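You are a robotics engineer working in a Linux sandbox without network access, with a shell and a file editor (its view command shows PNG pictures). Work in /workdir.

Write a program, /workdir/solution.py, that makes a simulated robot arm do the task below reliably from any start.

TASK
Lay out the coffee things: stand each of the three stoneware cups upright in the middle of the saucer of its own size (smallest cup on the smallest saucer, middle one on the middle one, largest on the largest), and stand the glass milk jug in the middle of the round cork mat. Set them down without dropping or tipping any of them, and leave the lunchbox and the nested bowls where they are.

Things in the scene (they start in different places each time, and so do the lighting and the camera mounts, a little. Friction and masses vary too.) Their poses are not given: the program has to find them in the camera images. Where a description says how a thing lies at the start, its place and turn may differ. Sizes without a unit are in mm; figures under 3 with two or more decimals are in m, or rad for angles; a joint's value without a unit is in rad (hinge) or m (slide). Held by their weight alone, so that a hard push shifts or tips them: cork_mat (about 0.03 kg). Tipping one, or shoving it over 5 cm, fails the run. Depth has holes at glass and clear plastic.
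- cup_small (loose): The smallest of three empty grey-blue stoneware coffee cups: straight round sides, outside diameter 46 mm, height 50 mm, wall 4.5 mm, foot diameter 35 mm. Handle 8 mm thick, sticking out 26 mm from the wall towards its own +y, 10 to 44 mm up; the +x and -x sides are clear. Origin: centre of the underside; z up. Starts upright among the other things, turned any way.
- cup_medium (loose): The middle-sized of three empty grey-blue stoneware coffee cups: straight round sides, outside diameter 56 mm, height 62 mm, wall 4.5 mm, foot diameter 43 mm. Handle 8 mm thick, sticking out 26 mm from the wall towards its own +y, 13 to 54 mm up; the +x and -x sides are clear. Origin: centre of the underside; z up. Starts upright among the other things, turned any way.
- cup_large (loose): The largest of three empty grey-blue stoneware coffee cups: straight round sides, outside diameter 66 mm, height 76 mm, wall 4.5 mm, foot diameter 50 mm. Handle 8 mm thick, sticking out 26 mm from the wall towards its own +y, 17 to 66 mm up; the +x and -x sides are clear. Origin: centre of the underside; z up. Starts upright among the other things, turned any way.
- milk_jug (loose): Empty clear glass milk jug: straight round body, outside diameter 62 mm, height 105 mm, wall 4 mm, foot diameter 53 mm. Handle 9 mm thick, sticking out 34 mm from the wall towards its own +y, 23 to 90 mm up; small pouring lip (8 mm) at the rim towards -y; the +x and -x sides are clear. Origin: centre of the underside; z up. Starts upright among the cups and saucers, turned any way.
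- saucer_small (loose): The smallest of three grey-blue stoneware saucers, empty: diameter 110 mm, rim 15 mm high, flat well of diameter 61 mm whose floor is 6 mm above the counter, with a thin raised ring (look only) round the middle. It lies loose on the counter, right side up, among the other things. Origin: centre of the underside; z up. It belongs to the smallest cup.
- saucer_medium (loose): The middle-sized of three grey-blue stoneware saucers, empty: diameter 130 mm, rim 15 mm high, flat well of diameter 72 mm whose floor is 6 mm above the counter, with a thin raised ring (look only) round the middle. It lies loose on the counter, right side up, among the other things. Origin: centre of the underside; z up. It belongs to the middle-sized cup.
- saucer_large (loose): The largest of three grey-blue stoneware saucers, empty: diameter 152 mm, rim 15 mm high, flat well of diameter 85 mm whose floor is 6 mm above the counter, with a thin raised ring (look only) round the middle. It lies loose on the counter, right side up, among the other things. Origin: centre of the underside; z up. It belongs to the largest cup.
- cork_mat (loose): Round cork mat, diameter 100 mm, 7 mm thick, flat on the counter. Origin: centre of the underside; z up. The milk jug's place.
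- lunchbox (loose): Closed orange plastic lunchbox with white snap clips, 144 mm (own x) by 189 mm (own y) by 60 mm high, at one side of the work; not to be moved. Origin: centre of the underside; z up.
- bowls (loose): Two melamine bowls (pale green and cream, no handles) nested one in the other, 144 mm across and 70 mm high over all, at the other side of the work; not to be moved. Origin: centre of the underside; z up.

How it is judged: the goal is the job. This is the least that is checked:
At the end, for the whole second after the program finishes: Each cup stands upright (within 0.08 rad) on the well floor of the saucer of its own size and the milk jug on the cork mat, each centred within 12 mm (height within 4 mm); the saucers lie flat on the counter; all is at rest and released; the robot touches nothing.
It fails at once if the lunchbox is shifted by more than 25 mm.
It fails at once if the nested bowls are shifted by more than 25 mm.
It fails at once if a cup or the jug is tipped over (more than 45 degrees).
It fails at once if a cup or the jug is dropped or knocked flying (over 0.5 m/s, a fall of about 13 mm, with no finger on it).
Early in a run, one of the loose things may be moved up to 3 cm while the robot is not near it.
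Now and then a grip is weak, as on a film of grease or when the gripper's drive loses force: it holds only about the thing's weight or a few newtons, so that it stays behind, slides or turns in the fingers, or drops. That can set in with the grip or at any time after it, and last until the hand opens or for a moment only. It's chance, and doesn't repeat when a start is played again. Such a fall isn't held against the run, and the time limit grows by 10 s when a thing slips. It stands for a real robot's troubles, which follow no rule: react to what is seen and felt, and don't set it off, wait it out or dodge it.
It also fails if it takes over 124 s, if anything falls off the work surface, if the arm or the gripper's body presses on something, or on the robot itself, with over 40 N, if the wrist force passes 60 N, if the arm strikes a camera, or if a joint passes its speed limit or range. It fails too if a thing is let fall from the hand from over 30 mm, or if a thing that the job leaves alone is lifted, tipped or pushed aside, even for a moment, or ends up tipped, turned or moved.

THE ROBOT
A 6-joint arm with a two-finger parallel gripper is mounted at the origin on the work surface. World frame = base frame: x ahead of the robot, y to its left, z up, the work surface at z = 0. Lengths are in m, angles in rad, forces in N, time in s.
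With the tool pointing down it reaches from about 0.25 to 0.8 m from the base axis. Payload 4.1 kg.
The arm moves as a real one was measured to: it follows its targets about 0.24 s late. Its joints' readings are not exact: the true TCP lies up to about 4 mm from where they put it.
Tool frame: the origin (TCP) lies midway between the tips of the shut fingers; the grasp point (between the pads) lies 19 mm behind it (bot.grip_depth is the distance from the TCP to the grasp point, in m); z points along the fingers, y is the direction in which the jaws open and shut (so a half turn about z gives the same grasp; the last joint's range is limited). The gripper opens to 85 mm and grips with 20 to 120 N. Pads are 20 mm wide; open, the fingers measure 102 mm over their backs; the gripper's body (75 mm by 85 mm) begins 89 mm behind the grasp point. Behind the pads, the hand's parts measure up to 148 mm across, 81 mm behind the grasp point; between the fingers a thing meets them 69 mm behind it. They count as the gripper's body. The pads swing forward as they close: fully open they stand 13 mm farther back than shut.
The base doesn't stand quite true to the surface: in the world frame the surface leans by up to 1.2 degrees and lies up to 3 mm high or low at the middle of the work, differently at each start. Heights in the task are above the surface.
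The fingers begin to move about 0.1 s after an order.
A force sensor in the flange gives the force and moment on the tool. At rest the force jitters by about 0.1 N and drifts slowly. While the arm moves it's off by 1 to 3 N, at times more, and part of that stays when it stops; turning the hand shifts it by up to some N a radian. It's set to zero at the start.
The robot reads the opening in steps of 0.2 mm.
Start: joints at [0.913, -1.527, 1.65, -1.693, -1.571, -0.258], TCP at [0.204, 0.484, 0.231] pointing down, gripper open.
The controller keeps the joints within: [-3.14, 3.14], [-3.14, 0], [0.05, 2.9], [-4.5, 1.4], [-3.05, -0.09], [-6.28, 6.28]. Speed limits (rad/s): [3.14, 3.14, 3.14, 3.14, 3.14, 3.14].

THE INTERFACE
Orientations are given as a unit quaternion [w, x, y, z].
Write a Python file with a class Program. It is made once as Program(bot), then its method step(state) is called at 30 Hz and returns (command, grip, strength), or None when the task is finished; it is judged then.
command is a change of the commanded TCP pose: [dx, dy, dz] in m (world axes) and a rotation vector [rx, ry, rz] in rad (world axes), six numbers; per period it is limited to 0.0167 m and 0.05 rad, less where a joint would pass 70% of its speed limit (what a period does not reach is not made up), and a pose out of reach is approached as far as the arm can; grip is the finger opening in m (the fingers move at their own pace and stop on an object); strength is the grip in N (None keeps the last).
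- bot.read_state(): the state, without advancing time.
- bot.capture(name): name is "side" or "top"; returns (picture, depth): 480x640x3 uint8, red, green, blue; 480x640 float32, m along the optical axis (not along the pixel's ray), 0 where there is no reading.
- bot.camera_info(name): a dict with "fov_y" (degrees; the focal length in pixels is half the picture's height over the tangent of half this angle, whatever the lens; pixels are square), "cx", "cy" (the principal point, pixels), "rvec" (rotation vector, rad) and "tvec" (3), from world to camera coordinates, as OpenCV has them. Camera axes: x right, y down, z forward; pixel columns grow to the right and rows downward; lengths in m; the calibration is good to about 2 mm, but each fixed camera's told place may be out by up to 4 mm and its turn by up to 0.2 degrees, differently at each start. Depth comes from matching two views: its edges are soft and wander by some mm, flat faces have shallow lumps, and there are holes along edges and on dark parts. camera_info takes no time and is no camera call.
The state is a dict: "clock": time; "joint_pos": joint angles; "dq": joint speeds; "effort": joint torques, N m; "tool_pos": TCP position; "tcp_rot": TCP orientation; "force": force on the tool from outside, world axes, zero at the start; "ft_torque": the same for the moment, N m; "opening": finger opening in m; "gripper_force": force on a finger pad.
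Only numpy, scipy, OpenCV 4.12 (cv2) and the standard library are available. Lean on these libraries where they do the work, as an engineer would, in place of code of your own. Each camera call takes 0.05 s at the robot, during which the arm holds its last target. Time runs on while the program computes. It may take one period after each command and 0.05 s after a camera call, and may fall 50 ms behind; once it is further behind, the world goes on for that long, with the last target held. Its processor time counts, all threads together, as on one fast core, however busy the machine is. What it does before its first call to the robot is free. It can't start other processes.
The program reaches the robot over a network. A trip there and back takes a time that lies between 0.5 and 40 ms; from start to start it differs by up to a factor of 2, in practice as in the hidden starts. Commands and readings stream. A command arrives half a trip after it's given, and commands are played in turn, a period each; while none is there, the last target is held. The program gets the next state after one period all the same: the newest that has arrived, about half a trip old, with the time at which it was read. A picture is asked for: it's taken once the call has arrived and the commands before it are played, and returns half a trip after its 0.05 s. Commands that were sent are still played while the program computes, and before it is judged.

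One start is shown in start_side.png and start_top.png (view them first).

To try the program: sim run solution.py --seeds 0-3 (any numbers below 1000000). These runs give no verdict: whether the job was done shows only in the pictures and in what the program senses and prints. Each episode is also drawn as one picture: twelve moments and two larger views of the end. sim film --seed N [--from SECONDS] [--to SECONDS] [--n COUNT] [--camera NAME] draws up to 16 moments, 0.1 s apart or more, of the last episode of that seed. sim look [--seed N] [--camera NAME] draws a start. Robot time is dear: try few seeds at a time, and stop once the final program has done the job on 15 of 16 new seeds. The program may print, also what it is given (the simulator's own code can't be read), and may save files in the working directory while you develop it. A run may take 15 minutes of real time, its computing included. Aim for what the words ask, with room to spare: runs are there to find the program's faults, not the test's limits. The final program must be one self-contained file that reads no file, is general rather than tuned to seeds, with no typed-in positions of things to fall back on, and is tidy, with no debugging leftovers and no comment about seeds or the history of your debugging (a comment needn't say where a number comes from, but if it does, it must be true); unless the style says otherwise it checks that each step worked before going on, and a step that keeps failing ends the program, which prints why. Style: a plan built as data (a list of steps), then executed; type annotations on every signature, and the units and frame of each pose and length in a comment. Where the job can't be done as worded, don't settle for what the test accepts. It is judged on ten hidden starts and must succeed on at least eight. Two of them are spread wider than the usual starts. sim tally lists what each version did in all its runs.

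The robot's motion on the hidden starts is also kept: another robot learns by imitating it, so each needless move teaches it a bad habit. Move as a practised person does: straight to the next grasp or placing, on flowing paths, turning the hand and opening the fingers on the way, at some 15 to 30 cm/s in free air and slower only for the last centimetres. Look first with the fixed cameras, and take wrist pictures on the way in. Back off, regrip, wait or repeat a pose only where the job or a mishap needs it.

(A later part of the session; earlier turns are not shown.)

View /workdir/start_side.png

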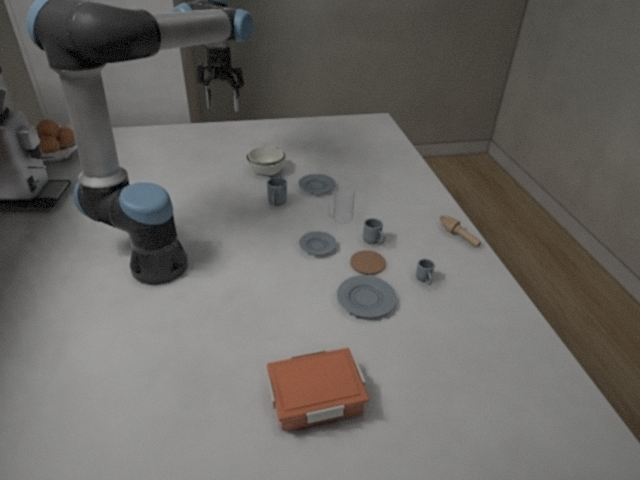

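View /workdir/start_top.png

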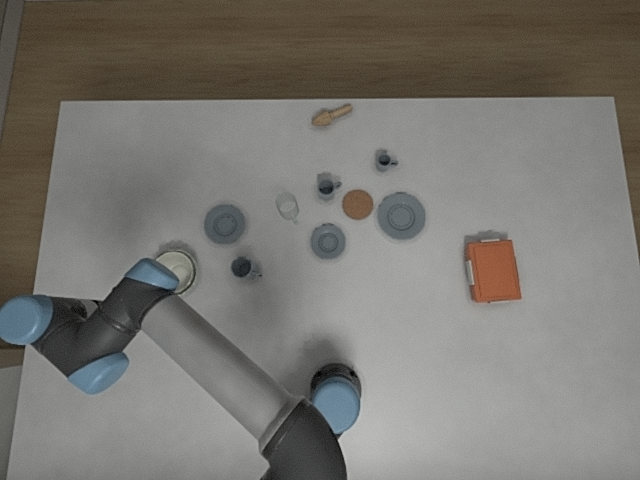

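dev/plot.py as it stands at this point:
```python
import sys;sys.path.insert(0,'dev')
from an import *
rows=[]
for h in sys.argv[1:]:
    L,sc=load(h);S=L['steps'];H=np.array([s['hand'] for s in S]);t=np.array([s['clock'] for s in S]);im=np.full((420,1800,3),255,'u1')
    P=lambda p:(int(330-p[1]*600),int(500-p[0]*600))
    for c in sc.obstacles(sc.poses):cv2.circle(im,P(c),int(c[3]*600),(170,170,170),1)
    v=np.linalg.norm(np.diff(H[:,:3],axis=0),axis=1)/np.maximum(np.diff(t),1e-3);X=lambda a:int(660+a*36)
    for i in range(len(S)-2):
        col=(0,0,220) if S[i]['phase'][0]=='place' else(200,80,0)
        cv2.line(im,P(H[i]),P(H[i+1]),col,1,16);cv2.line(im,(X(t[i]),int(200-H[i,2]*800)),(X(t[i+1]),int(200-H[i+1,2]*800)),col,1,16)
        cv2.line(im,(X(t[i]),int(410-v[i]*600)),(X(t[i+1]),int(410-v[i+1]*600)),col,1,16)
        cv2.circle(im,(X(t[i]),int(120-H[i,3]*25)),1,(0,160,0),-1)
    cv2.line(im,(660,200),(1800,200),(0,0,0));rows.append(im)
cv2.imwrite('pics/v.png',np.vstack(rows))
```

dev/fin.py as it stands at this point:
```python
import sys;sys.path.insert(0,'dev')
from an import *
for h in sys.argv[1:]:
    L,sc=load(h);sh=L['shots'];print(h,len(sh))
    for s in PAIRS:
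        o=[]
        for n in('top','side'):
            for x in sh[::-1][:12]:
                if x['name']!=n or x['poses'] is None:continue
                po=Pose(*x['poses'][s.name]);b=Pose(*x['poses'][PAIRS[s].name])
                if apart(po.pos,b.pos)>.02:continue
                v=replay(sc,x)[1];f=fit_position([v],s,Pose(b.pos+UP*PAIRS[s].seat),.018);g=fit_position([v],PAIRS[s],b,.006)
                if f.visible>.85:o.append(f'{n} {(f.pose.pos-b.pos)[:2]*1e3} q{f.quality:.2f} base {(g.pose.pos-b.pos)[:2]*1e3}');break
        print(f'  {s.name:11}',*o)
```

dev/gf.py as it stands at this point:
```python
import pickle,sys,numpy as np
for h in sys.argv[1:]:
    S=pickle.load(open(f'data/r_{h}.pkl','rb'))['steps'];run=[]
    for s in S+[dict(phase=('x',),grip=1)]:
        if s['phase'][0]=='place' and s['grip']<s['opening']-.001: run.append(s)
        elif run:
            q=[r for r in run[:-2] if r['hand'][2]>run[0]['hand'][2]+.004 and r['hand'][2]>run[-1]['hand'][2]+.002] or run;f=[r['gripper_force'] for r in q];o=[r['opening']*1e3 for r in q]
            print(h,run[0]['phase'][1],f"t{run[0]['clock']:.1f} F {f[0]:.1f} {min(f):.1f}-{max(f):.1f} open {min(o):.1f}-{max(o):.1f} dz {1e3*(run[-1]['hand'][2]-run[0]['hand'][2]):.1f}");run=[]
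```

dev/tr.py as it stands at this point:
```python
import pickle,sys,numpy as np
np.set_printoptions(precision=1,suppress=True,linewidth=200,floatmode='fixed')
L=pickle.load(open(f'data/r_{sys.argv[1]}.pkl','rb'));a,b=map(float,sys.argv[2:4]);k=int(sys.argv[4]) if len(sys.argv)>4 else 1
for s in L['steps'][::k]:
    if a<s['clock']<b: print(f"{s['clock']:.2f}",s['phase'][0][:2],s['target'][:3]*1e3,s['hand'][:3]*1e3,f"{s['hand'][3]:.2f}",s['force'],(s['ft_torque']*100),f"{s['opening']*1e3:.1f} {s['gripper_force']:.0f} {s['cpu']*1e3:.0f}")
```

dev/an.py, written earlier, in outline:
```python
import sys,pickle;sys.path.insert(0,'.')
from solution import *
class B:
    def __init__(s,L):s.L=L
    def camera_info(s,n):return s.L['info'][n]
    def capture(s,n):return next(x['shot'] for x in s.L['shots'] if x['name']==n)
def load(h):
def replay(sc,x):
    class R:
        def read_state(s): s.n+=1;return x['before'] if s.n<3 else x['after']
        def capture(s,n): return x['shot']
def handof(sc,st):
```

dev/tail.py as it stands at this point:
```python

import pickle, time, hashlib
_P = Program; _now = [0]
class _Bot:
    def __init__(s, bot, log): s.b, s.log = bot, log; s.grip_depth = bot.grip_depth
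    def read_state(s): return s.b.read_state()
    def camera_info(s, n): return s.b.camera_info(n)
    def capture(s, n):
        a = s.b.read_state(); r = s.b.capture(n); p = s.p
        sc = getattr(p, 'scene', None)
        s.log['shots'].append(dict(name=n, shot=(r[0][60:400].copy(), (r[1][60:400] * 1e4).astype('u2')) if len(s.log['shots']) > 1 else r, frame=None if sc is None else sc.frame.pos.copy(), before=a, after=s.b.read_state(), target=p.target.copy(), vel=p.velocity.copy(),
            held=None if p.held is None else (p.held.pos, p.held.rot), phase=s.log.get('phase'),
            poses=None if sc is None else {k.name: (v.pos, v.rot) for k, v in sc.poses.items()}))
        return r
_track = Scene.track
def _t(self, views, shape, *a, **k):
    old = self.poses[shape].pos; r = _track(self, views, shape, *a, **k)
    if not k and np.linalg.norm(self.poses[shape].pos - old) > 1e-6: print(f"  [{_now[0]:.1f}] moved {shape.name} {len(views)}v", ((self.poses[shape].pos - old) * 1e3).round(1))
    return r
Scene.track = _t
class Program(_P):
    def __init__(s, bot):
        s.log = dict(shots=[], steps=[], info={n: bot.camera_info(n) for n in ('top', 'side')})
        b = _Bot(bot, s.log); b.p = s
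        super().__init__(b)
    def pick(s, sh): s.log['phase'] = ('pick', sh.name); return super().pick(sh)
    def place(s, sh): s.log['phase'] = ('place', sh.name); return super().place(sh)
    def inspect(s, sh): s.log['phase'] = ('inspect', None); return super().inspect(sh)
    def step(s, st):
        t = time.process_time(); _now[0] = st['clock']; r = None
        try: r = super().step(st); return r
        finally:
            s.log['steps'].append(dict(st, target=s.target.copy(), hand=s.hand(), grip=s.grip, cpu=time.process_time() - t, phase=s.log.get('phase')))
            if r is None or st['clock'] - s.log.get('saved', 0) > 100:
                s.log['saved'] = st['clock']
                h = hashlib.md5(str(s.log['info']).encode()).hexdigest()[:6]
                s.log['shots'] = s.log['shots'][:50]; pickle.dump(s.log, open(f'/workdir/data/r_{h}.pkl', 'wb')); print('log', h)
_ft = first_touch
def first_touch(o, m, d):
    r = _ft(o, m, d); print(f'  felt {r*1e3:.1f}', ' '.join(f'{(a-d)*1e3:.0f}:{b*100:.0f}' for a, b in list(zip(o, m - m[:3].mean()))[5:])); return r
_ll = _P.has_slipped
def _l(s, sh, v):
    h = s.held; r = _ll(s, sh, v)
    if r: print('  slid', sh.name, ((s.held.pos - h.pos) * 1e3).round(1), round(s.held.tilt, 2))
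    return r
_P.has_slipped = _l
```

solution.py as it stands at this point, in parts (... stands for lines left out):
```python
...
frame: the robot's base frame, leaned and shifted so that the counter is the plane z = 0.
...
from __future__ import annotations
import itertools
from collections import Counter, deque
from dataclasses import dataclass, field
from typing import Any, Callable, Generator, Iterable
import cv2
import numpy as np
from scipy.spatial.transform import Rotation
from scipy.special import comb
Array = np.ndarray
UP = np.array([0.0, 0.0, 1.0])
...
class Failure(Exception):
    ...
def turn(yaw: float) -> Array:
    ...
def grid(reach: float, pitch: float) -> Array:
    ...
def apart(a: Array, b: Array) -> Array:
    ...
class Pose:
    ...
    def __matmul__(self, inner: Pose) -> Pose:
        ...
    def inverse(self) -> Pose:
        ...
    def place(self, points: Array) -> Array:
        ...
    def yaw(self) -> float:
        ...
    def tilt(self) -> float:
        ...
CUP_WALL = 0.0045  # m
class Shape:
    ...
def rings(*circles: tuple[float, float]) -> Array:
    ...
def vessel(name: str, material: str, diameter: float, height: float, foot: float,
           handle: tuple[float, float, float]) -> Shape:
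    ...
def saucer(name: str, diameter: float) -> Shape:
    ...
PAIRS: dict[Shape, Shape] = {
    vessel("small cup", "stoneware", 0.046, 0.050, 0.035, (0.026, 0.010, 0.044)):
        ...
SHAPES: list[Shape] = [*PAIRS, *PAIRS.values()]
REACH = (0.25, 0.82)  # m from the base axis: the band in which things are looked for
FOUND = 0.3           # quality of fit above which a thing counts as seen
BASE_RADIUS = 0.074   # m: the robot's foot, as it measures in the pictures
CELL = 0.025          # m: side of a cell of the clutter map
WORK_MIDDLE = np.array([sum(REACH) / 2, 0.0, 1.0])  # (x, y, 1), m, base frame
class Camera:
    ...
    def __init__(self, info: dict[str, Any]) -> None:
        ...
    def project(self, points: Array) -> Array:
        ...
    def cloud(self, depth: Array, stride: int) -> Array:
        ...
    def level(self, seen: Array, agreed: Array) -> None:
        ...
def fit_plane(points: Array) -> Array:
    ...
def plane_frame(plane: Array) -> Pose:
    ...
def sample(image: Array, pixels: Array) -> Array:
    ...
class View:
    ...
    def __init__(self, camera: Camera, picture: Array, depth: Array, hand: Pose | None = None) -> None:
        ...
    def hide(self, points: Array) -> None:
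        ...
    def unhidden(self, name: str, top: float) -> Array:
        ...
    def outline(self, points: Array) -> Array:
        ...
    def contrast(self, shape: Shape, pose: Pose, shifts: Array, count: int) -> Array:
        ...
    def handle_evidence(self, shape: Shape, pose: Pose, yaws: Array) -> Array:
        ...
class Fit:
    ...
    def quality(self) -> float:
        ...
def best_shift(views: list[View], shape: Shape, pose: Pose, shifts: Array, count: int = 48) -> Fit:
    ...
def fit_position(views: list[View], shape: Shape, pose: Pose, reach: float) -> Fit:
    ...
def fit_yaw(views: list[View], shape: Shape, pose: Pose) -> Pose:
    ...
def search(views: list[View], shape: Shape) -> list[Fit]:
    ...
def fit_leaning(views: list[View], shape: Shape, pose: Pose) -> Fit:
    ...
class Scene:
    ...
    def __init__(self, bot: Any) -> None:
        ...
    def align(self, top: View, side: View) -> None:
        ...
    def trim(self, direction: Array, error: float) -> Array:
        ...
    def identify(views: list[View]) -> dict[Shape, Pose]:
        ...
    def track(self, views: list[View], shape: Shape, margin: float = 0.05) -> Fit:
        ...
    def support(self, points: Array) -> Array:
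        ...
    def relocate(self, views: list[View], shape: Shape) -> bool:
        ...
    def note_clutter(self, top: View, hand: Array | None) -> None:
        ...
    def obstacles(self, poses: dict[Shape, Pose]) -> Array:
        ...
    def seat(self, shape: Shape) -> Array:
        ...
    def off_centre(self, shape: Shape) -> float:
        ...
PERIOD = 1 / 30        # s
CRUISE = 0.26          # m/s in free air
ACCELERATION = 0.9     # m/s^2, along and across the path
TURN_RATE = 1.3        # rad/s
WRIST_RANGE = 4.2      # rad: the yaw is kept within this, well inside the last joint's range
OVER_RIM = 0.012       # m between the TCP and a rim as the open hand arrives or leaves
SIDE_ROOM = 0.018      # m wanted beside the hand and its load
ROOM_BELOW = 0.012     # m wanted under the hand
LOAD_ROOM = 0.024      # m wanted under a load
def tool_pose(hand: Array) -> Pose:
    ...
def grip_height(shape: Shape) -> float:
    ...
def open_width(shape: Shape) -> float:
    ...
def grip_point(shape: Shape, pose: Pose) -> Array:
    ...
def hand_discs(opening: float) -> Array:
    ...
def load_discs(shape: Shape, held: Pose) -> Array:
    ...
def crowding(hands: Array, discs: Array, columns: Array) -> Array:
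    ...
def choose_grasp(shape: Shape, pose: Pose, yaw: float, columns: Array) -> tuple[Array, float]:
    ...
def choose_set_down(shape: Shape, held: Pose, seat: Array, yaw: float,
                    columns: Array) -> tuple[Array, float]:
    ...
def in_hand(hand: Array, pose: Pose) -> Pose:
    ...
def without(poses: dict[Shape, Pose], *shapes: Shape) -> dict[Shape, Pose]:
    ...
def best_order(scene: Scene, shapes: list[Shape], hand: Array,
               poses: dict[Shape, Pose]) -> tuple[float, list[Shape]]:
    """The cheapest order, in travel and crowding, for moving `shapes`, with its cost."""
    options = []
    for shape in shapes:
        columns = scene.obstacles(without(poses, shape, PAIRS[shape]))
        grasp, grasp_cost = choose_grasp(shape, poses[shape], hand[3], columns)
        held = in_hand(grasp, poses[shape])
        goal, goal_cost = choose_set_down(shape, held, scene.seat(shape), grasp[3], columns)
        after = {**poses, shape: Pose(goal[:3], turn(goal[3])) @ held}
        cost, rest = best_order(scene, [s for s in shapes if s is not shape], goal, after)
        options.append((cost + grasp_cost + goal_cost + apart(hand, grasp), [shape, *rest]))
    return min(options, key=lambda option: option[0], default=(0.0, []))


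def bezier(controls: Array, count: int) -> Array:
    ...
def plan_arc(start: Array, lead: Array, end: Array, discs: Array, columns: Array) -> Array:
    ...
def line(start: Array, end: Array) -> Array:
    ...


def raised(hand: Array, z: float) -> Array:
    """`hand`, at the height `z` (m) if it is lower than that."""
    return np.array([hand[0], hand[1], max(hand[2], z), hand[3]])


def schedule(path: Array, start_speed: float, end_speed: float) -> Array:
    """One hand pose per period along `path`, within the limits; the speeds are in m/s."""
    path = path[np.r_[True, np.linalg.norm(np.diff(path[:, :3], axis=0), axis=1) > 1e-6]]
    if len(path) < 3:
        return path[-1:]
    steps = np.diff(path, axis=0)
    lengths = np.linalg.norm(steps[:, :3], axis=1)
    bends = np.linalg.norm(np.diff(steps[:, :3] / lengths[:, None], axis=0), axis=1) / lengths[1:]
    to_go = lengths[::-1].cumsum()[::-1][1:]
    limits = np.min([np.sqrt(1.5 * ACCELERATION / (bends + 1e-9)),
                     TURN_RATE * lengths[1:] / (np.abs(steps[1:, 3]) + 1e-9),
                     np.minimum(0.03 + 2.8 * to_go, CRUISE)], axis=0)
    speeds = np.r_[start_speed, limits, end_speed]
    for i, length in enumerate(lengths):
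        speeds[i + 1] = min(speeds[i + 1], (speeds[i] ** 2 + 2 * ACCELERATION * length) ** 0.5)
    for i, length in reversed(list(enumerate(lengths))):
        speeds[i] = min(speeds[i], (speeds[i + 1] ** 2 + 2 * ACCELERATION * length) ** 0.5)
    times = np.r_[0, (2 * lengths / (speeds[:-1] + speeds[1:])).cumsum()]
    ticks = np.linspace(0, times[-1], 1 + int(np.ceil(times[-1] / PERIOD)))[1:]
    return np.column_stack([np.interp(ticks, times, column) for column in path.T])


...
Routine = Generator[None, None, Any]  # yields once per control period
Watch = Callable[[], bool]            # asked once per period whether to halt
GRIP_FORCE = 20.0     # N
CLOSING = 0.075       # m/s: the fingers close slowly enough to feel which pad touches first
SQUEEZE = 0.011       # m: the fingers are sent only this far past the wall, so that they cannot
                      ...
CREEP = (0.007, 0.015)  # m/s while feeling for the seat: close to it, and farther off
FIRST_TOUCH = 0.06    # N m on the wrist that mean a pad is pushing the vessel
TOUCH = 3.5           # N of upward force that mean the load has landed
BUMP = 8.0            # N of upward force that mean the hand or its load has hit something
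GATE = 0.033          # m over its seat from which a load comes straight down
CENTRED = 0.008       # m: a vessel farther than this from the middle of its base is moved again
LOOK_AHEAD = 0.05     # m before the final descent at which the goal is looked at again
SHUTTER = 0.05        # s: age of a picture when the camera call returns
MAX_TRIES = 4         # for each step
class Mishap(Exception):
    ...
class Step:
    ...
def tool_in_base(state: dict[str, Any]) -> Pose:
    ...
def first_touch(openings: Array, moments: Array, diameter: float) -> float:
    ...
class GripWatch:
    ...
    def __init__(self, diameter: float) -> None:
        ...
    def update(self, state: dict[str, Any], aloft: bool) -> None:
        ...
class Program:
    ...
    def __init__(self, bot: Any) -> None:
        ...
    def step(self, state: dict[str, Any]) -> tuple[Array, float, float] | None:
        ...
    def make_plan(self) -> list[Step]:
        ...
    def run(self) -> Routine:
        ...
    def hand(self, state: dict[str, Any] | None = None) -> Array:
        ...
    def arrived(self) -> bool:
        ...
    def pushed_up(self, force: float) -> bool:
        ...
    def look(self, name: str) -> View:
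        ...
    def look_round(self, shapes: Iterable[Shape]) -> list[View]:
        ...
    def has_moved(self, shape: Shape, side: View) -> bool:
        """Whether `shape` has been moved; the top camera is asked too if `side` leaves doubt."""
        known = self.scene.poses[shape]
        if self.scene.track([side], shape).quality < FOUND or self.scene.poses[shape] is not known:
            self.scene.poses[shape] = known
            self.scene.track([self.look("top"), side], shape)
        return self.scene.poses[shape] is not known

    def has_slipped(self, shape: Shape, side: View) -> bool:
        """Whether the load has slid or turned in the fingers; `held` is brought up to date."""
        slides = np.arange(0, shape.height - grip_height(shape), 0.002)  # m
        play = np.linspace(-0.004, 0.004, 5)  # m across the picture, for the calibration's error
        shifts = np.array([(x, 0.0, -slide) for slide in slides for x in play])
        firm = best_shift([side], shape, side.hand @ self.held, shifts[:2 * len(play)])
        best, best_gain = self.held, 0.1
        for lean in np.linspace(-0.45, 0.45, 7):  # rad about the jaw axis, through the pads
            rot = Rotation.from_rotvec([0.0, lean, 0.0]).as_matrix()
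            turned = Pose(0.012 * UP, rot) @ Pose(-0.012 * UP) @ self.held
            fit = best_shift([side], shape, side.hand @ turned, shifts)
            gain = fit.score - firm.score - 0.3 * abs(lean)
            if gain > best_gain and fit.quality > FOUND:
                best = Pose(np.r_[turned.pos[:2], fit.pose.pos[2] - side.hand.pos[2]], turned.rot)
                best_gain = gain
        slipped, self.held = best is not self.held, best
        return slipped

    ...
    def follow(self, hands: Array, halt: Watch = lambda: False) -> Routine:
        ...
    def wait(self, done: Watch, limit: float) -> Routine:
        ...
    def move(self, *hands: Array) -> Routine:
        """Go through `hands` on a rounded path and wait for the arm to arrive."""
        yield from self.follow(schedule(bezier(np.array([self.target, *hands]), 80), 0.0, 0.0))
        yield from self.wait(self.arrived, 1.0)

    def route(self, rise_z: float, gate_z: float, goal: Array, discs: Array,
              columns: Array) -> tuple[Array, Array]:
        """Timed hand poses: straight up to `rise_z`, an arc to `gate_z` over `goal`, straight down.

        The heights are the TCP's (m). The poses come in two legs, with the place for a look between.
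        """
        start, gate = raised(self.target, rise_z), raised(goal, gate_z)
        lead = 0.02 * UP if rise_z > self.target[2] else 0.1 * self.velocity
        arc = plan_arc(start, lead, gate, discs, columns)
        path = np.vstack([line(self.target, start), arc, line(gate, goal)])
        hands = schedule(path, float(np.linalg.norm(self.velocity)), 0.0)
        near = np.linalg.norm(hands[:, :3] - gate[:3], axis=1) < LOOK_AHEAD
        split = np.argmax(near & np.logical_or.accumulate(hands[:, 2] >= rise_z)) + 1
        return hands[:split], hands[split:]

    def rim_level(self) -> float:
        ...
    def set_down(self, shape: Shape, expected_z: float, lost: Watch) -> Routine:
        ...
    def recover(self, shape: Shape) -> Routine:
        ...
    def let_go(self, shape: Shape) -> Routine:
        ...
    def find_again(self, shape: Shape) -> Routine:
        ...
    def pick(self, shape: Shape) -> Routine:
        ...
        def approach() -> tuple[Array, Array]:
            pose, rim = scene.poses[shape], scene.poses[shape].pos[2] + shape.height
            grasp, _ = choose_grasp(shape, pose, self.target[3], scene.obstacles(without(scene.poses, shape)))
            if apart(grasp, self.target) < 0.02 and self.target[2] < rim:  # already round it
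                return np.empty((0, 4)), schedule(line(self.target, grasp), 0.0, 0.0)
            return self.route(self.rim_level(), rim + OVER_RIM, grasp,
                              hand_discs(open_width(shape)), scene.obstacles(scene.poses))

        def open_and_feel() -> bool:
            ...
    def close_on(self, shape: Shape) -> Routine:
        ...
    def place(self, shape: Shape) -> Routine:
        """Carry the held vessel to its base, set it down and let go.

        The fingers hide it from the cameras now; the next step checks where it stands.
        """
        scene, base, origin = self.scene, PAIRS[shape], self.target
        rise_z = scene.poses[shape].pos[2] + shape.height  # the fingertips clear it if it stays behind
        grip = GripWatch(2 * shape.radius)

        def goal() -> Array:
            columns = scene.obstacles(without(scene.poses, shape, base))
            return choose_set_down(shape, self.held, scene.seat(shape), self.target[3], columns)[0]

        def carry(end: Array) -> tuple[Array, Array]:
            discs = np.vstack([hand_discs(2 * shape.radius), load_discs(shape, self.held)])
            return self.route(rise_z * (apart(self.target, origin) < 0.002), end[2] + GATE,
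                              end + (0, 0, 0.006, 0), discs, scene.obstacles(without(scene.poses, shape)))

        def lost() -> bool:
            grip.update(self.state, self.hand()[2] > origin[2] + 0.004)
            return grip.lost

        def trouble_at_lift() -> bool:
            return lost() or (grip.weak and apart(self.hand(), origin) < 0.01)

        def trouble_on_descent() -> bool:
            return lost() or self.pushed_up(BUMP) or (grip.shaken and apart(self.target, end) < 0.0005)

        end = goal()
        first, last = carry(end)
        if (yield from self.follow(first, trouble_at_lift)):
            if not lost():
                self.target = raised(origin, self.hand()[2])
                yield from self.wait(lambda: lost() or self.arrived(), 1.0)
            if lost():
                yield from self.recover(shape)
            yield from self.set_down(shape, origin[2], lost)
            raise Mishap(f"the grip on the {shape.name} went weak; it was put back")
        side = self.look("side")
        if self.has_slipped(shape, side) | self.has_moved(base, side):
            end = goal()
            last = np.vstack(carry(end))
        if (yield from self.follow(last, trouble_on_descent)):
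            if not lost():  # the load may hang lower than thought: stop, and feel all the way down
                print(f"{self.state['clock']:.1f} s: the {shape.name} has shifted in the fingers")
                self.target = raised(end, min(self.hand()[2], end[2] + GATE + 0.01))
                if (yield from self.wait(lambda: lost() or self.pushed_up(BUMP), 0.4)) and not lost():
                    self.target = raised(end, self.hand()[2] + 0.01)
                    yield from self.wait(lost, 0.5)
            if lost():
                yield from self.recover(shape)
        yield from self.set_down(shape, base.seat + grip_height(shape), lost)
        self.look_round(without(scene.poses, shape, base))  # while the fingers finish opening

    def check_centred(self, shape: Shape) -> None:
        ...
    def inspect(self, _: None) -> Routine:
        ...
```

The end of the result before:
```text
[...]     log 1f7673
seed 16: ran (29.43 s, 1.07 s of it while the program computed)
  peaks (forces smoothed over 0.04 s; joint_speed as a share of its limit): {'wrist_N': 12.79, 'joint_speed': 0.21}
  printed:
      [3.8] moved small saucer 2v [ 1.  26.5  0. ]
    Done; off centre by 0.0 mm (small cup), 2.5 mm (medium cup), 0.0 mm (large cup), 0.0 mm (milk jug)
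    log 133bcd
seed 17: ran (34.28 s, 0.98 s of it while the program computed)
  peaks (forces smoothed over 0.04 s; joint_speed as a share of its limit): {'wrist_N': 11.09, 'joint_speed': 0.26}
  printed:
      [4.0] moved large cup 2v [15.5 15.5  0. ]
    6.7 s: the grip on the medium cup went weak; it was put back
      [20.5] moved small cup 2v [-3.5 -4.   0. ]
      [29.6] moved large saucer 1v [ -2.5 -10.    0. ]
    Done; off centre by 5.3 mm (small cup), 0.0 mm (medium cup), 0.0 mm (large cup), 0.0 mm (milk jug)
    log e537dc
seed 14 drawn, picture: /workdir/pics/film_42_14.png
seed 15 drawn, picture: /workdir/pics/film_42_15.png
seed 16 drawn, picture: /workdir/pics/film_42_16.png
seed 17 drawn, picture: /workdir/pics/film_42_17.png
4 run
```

```bash
cd /workdir; python3 dev/plot.py fd27c4 1f7673 133bcd e537dc; python3 dev/fin.py fd27c4 1f7673 133bcd e537dc; python3 dev/gf.py fd27c4 1f7673 e537dc; python3 dev/tr.py e537dc 3.9 7.2 2
```

View /workdir/pics/v.png

```text
fd27c4 28
  small cup   top [4.0 2.5] q0.50 base [0.5 0.0] side [3.5 2.5] q0.60 base [-1.0 -3.0]
  medium cup  side [2.5 2.0] q0.56 base [0.0 0.5]
  large cup   top [0.0 2.0] q0.50 base [ 1.5 -0.5] side [-0.5  4.0] q0.59 base [-1.0 -2.5]
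  milk jug    side [1.0 2.0] q0.95 base [0.5 0.5]
1f7673 36
  small cup   side [ 1.0 -0.5] q0.57 base [0.5 0.0]
  medium cup  top [-3.0 -3.0] q0.48 base [1.5 1.5] side [-2.5 -2.0] q0.61 base [ 1.0 -4.0]
  large cup   top [-1.5  2.5] q0.48 base [0.0 0.5]
  milk jug    top [-3.0  5.0] q0.85 base [0.0 0.0] side [-3.5  6.0] q0.82 base [-0.5  1.0]
133bcd 28
  small cup   top [0.0 0.0] q0.50 base [-0.5  1.5] side [ 1.0 -2.0] q0.45 base [1.5 0.5]
  medium cup  top [ 0.0 -2.5] q0.43 base [ 0.5 -0.5] side [-1.0 -1.5] q0.60 base [-1.5 -3.0]
  large cup   side [1.0 0.5] q0.54 base [0.0 0.0]
  milk jug    top [0.0 0.5] q0.83 base [0.0 1.0] side [1.0 1.0] q0.96 base [ 5.5 -6.0]
e537dc 31
  small cup   top [-3.5 -3.5] q0.45 base [-0.5  0.0] side [-3.0 -4.5] q0.66 base [-0.5 -1.0]
  medium cup  top [0.0 1.5] q0.38 base [-0.5  1.0] side [1.0 0.0] q0.65 base [-0.5 -2.0]
  large cup   side [-3.0 -3.5] q0.67 base [0.0 1.5]
  milk jug    top [ 0.0 -0.5] q0.93 base [ 0.0 -0.5] side [1.0 1.5] q0.88 base [0.5 1.0]
fd27c4 small cup t4.2 F 20.5 20.5-20.5 open 44.2-44.2 dz 6.7
fd27c4 large cup t9.8 F 22.5 22.5-22.6 open 63.9-63.9 dz 6.3
fd27c4 medium cup t15.9 F 21.5 21.5-21.5 open 54.4-54.4 dz 5.7
fd27c4 milk jug t22.8 F 23.1 23.1-23.2 open 61.0-61.0 dz 7.3
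1f7673 milk jug t3.5 F 22.5 22.5-22.5 open 62.4-62.4 dz 8.2
1f7673 medium cup t10.6 F 21.3 21.3-21.3 open 54.2-54.2 dz 5.8
1f7673 large cup t17.0 F 22.8 22.8-22.8 open 64.6-64.6 dz 6.6
1f7673 small cup t23.5 F 20.9 20.9-20.9 open 44.0-44.0 dz 6.4
1f7673 small cup t31.2 F 20.7 20.7-20.7 open 43.7-43.7 dz 0.3
e537dc medium cup t4.7 F 3.6 2.6-3.7 open 54.4-54.4 dz -5.6
e537dc medium cup t7.6 F 23.2 23.2-23.2 open 53.7-53.7 dz 6.0
e537dc small cup t14.3 F 20.6 20.5-20.6 open 44.2-44.2 dz 6.1
e537dc milk jug t21.1 F 22.3 22.3-22.3 open 61.5-61.5 dz 7.7
e537dc large cup t26.8 F 23.1 23.1-23.1 open 64.4-64.4 dz 6.0
3.94 pi [628.0 154.5  27.1] [627.8 154.7  38.8] 0.49 [ 2.4 -0.1  0.4] [-4.3  6.3  6.9] 81.9 0 0
4.18 pi [628.0 154.5  27.1] [627.9 154.5  29.3] 0.49 [ 1.9 -0.3  0.3] [-3.2  6.7  6.6] 81.9 0 1
4.25 pi [628.0 154.5  27.1] [627.9 154.5  28.4] 0.49 [ 1.8 -0.2  0.7] [-5.5  5.3  5.7] 81.9 0 0
4.32 pi [628.0 154.5  27.1] [628.0 154.5  27.9] 0.49 [1.9 0.0 0.2] [-4.9  7.4  5.9] 80.1 0 0
4.38 pi [628.0 154.5  27.1] [628.0 154.5  27.5] 0.49 [ 1.6 -0.2  0.8] [-5.7  5.5  7.1] 75.3 0 0
4.45 pi [628.0 154.5  27.1] [628.0 154.5  27.3] 0.49 [ 1.4 -0.3  0.7] [-6.1  5.7  5.7] 70.2 0 0
4.52 pi [628.0 154.5  27.1] [628.0 154.5  27.3] 0.49 [ 1.5 -0.2  0.9] [-6.1  6.8  6.3] 65.3 0 0
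4.58 pi [628.0 154.5  27.1] [628.1 154.5  27.2] 0.49 [ 1.6 -0.3  0.8] [-2.2  5.1  4.9] 60.2 0 0
4.65 pi [628.0 154.5  27.1] [628.1 154.5  27.2] 0.49 [-1.4 -0.7 13.8] [-9.7 87.5  5.2] 55.3 14 1
4.72 pl [626.5 157.3  29.1] [626.8 157.3  27.5] 0.49 [ 1.2 -0.4  4.4] [-2.6 14.1  5.4] 54.8 21 0
4.78 pl [626.5 157.3  35.0] [626.8 157.3  27.5] 0.49 [ 1.8 -0.3  2.9] [-1.7 -3.1  3.0] 54.8 21 0
4.85 pl [626.5 157.3  44.8] [626.5 157.2  27.8] 0.49 [ 1.5 -0.0 -0.5] [ 5.7 12.3 -7.4] 53.7 21 0
4.92 pl [626.5 157.3  58.6] [626.3 157.3  29.3] 0.49 [ 1.7  0.4 -1.1] [-4.3  7.5  6.1] 54.4 6 0
4.98 pl [626.5 157.3  33.0] [626.3 157.2  33.5] 0.49 [ 1.4  0.1 -1.5] [-1.4  5.3  6.3] 54.4 4 0
5.05 pl [626.5 157.3  32.0] [626.4 157.3  40.5] 0.49 [ 1.7 -0.1 -0.7] [ 1.5 12.7  6.1] 54.4 3 0
5.12 pl [626.5 157.3  31.0] [627.1 157.3  46.2] 0.49 [ 1.6 -0.0  2.5] [0.9 6.2 4.3] 54.4 3 0
5.18 pl [626.5 157.3  30.1] [627.2 157.3  44.2] 0.49 [ 1.5 -1.0  1.2] [-12.5   1.4   5.6] 54.4 3 0
5.25 pl [626.5 157.3  29.3] [626.8 157.3  40.0] 0.49 [ 1.9 -0.5  0.4] [-11.9   0.6   7.1] 54.4 3 0
5.32 pl [626.5 157.3  28.6] [626.6 157.2  36.4] 0.49 [2.1 0.0 0.2] [-16.2   1.3   6.0] 54.4 3 0
5.38 pl [626.5 157.3  28.1] [626.6 157.2  33.8] 0.49 [ 1.5 -0.3  0.5] [-15.6   0.3   4.0] 54.4 4 0
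5.45 pl [626.5 157.3  27.6] [626.6 157.2  31.9] 0.49 [ 1.7 -0.4  0.6] [-16.1  -0.9   4.6] 54.4 4 1
5.52 pl [626.5 157.3  27.2] [626.6 157.2  30.5] 0.49 [ 1.8 -0.3  0.5] [-14.3   0.4   4.9] 54.4 4 0
5.58 pl [626.5 157.3  26.7] [626.6 157.2  29.4] 0.49 [ 1.3 -0.2  1.0] [-15.6  -1.4   3.9] 54.4 4 0
5.65 pl [626.5 157.3  26.2] [626.6 157.2  28.7] 0.49 [ 1.7 -0.3  0.9] [-15.6  -0.0   5.6] 54.4 4 1
5.72 pl [626.5 157.3  25.8] [626.6 157.2  28.0] 0.49 [1.4 0.1 1.0] [-18.2  -1.4   5.2] 54.4 3 0
5.78 pl [626.5 157.3  25.3] [626.6 157.2  27.4] 0.49 [ 1.6 -0.3  0.5] [-17.8  -0.6   6.6] 54.4 3 0
5.85 pl [626.5 157.3  24.8] [626.6 157.2  26.9] 0.49 [1.6 0.1 0.8] [-18.8  -1.0   4.6] 54.4 3 0
5.92 pl [626.5 157.3  24.4] [626.6 157.2  26.4] 0.49 [ 1.8 -0.2  1.0] [-17.8   0.1   7.0] 54.4 3 0
5.98 pl [626.5 157.3  23.9] [626.6 157.2  25.9] 0.49 [ 1.9 -0.0  1.2] [-18.5   0.3   5.4] 54.4 3 0
6.05 pl [626.5 157.3  23.4] [626.6 157.2  25.4] 0.49 [2.0 0.3 1.3] [-19.0  -1.1   5.4] 54.4 3 0
6.12 pl [626.5 157.3  22.8] [626.6 157.2  24.9] 0.49 [ 1.6 -0.1  1.0] [-17.8  -0.4   5.3] 54.4 3 0
6.18 pl [626.5 157.3  22.0] [626.6 157.2  24.4] 0.49 [1.7 0.3 0.8] [-19.1  -1.2   5.8] 54.4 3 0
6.25 pl [626.5 157.3  21.1] [626.6 157.2  23.9] 0.49 [ 1.7 -0.3  1.0] [-17.2  -0.7   4.1] 54.4 3 0
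6.32 pl [626.5 157.3  20.1] [626.6 157.2  23.3] 0.49 [ 1.4 -0.1  1.0] [-17.3  -2.5   4.3] 54.4 3 0
6.38 pl [626.5 157.3  19.1] [626.6 157.2  22.7] 0.49 [ 1.7 -0.5  0.9] [-16.7   1.3   5.7] 54.4 3 1
6.45 pl [626.5 157.3  18.6] [626.6 157.2  21.9] 0.49 [ 1.7 -0.6  0.8] [-16.7  -0.4   5.3] 54.4 3 0
6.52 pl [626.5 157.3  18.6] [626.6 157.2  21.0] 0.49 [ 1.5 -0.8  0.7] [-15.1  -1.5   4.9] 54.4 3 1
6.58 pl [626.5 157.3  18.6] [626.6 157.2  20.2] 0.49 [ 1.8 -0.1  0.7] [-16.0   0.0   6.8] 54.4 3 0
6.65 pi [626.5 157.3  19.3] [626.5 157.3  19.6] 0.49 [ 1.7 -0.1  0.3] [-3.9  5.9  6.6] 61.7 0 45
6.72 pi [626.5 157.3  22.0] [626.5 157.3  19.2] 0.49 [ 1.5 -0.2  0.5] [-5.1  5.9  5.2] 71.7 0 0
6.78 pi [626.5 157.3  24.7] [626.5 157.3  19.1] 0.49 [ 1.1 -0.1  0.3] [-5.8  6.2  5.0] 81.0 0 0
6.85 pi [626.5 157.3  26.6] [626.4 157.3  19.7] 0.49 [ 1.4 -0.2  0.2] [-3.6  6.2  5.7] 81.9 0 1
6.92 pi [626.5 157.3  27.1] [626.5 157.3  21.1] 0.49 [ 1.9 -0.2 -0.3] [-2.6  7.2  6.4] 81.9 0 68
7.11 pi [626.5 157.3  27.1] [626.6 157.3  25.3] 0.49 [ 1.6 -0.0  0.5] [-4.1  7.4  7.0] 81.9 0 0
7.17 pi [626.5 157.3  27.1] [626.5 157.3  26.0] 0.49 [ 1.6 -0.3  0.2] [-3.3  5.8  4.6] 81.9 0 0
```

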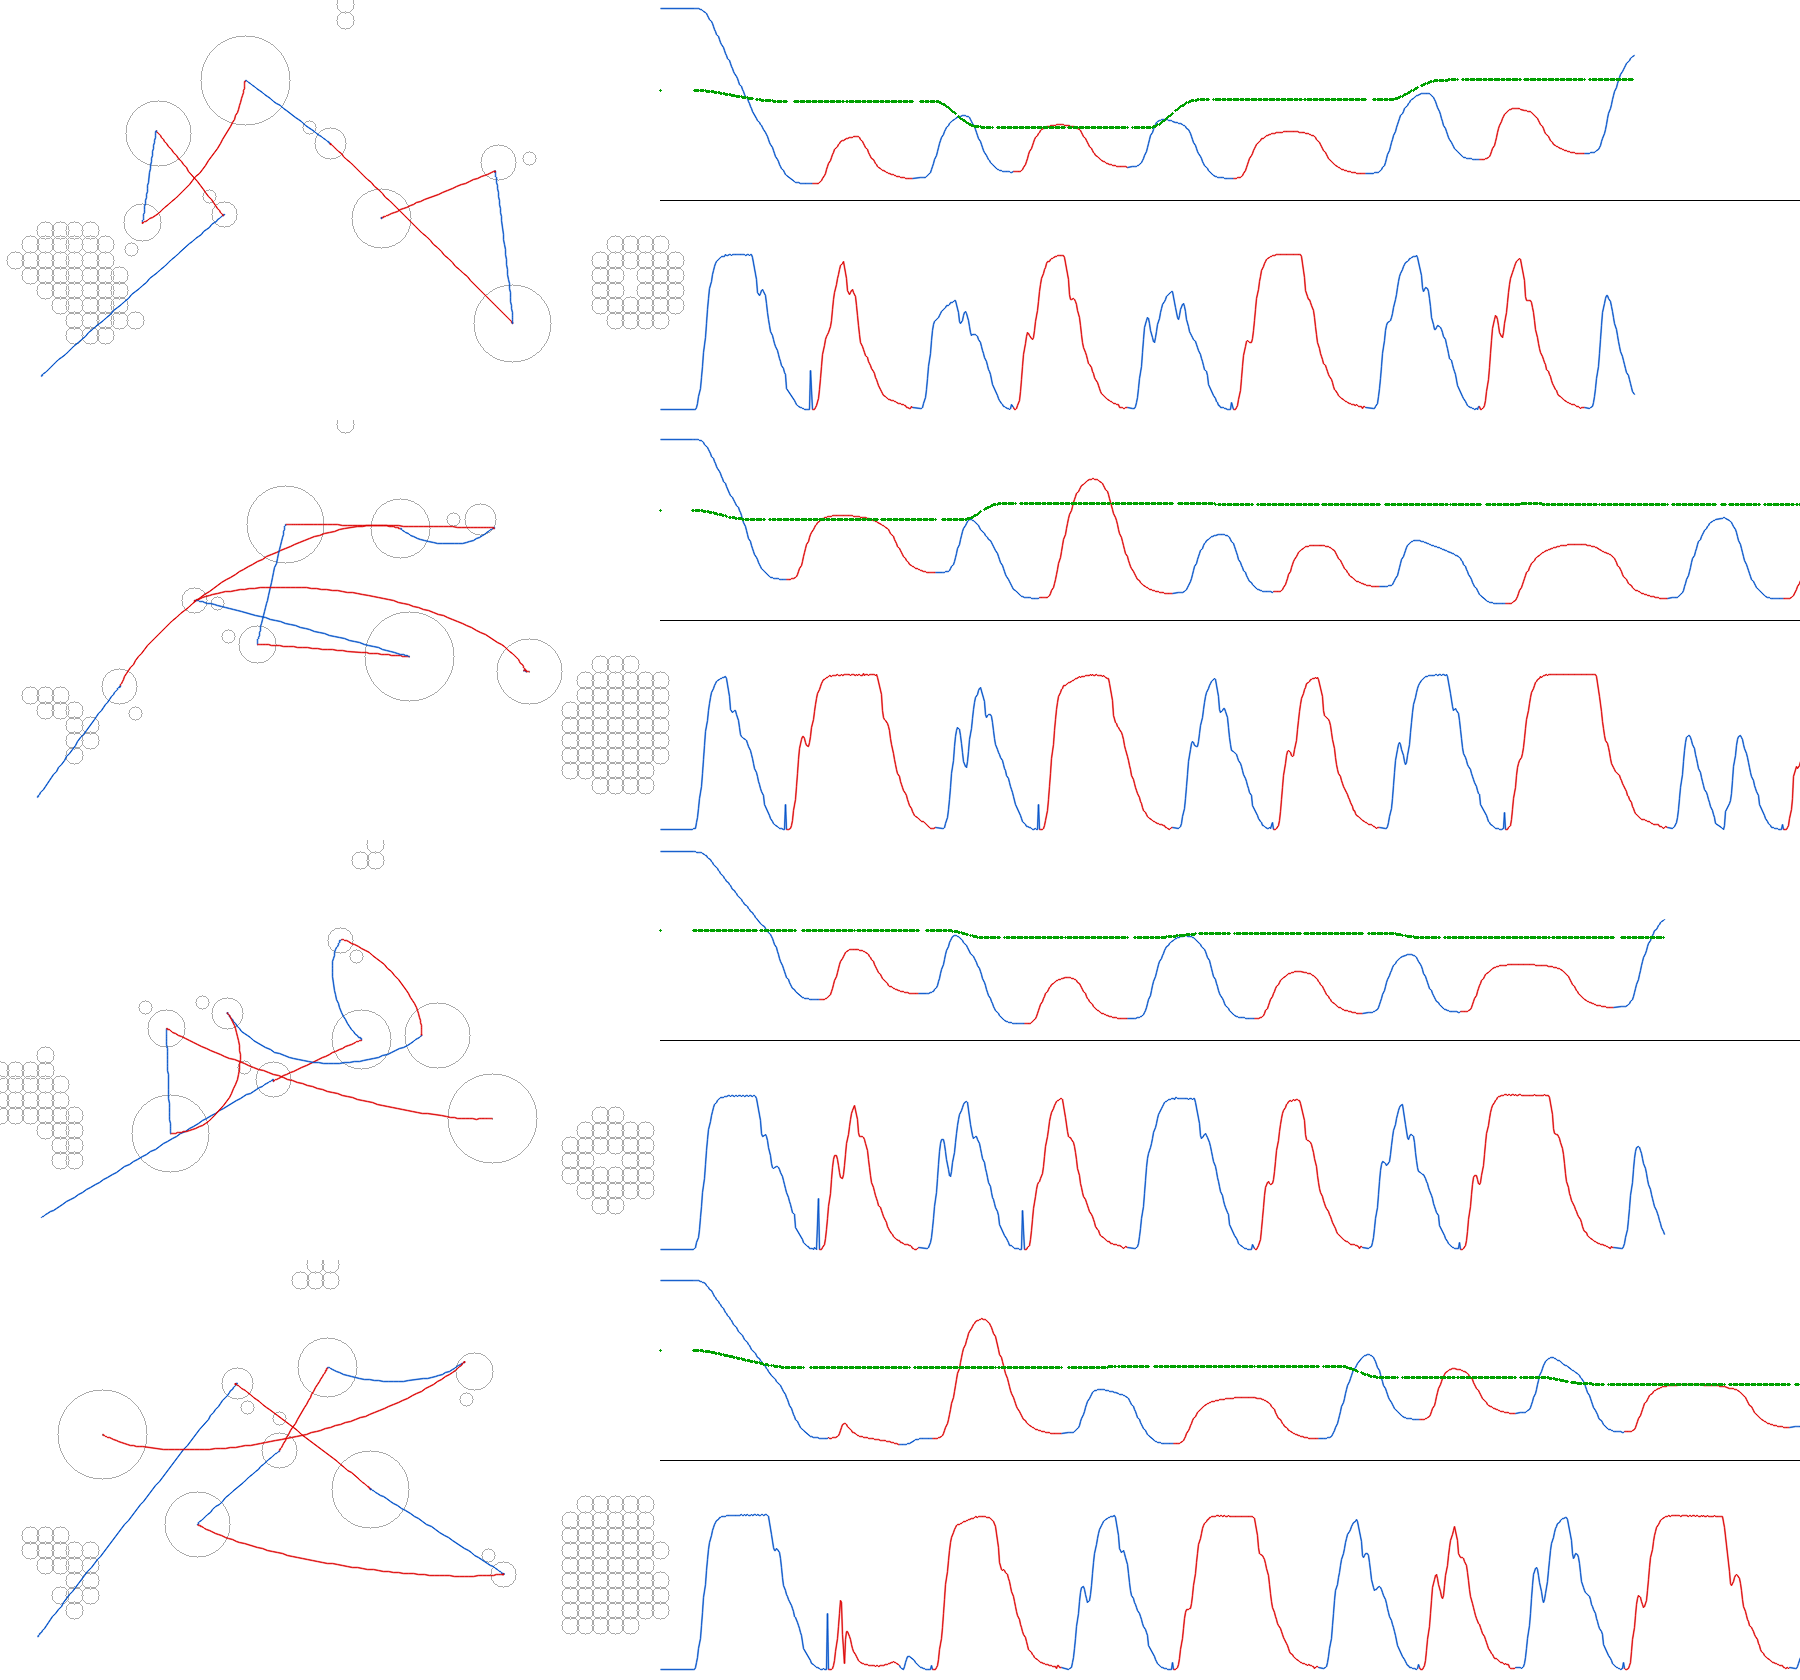

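```bash
cd /workdir; cat dev/ed.py - <<'E' | python3
rep('''    def has_slipped(self, shape: Shape, side: View) -> bool:
        """Whether the load has slid or turned in the fingers; `held` is brought up to date."""''','''    def has_slipped(self, shape: Shape, side: View, shaken: bool) -> bool:
        """Whether the load has slid or turned in the fingers; `held` is brought up to date.

        A turn is hard to see from one side, so it is believed only if the pads were `shaken`.
        """''')
rep("for lean in np.linspace(-0.45, 0.45, 7):  # rad about the jaw axis, through the pads","for lean in np.linspace(-0.45, 0.45, 7) if shaken else [0.0]:  # rad about the jaw axis")
rep("self.has_slipped(shape, side) |","self.has_slipped(shape, side, grip.shaken) |")
rep('''                self.target = raised(origin, self.hand()[2])
                yield from self.wait(lambda: lost() or self.arrived(), 1.0)
''','''                self.target = raised(origin, self.hand()[2] + 0.015)  # about where the arm can stop
                yield from self.wait(lost, 0.4)
''')
rep('''        after = {**poses''','''        low_carry = np.linspace(grasp, goal, 16) + (0, 0, 0.04, 0)
        hop = crowding(low_carry, load_discs(shape, held), columns).max()  # m of detour round things
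        after = {**poses''')
rep("goal_cost + apart(hand, grasp)","goal_cost + 4 * hop + apart(hand, grasp)")
rep('''        options.append((cost + grasp_cost + goal_cost + 4 * hop + apart(hand, grasp), [shape, *rest]))''','''        cost += apart(hand, grasp) + grasp_cost + 4 * hop + goal_cost
        options.append((cost, [shape, *rest]))''')
rep("def schedule(path: Array, start_speed: float, end_speed: float)","def schedule(path: Array, start_speed: float = 0.0)")
rep("within the limits; the speeds are in m/s.","within the limits, from `start_speed` (m/s) to rest.")
rep("limits, end_speed]","limits, 0.0]")
rep(", 80), 0.0, 0.0))",", 80)))");rep("self.velocity)), 0.0)","self.velocity)))");rep("grasp), 0.0, 0.0)","grasp))")
save()
E
sed -i 's/def _l(s, sh, v)/def _l(s, sh, v, k)/; s/_ll(s, sh, v)/_ll(s, sh, v, k)/' dev/tail.py
cat > dev/t7.py <<'E'
import sys;sys.path.insert(0,'dev')
from an import *
rows=[]
for h in sys.argv[1:]:
    L,sc=load(h);sh=L['shots']
    for i,x in enumerate(sh[2:],2):
        a,n=x['phase']
        if x['name']=='side' and (sh[i-1]['name']=='side') and n and np.linalg.norm(x['vel'])>.03:
            p,v=replay(sc,x);s=BY[n] if a=='pick' else PAIRS[BY[n]];k=Pose(*x['poses'][s.name]);f=fit_position([v],s,k,.036);u=best_shift([v],s,k,grid(.001,.001),96)
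            d=apart(f.pose.pos,k.pos);g=(f.score-u.score)/max(f.visible,.4)
            if d>.004 or f.quality<.4:print(h,a,s.name,(f.pose.pos-k.pos)[:2]*1e3,f'q{f.quality:.2f} uq{u.quality:.2f} v{f.visible:.2f} gain {g:.2f} need {.05*(1+d/.01):.2f}');rows.append(crop(v,x['shot'][0],s,f.pose))
while len(rows)%5: rows.append(rows[0]*0)
cv2.imwrite('pics/v.png',np.vstack([np.hstack(rows[i:i+5]) for i in range(0,len(rows),5)]))
E
python3 dev/t7.py fd27c4 1f7673 133bcd e537dc eab2f1 a9fae6 d69f72 6d0133 e0fee9 dc2cca e8663e ae68b5
```

View /workdir/pics/v.png

```text
e537dc place small saucer [-1.0 -8.0] q0.58 uq0.53 v0.47 gain 0.07 need 0.09
e537dc place large saucer [ -2.5 -10.0] q0.61 uq0.62 v0.73 gain 0.11 need 0.10
eab2f1 pick small cup [  4.5 -20.0] q0.63 uq0.14 v1.00 gain 0.49 need 0.15
d69f72 place medium saucer [-2.0 -5.0] q0.53 uq0.52 v0.91 gain 0.01 need 0.08
6d0133 pick large cup [ 9.5 27.5] q0.74 uq0.15 v1.00 gain 0.59 need 0.20
6d0133 place large saucer [-1.0 -5.0] q0.46 uq0.45 v0.78 gain 0.01 need 0.08
6d0133 place medium saucer [-1.0 -0.5] q0.34 uq0.34 v1.00 gain 0.00 need 0.06
e0fee9 pick small cup [-3.5  2.5] q0.67 uq0.67 v1.00 gain 0.01 need 0.07
e0fee9 place small saucer [-8.5 14.5] q0.68 uq0.42 v1.00 gain 0.26 need 0.13
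dc2cca place large saucer [-0.5 -4.0] q0.64 uq0.63 v1.00 gain 0.01 need 0.07
e8663e place small saucer [-16.5 -11.5] q0.69 uq0.38 v0.74 gain 0.38 need 0.15
```

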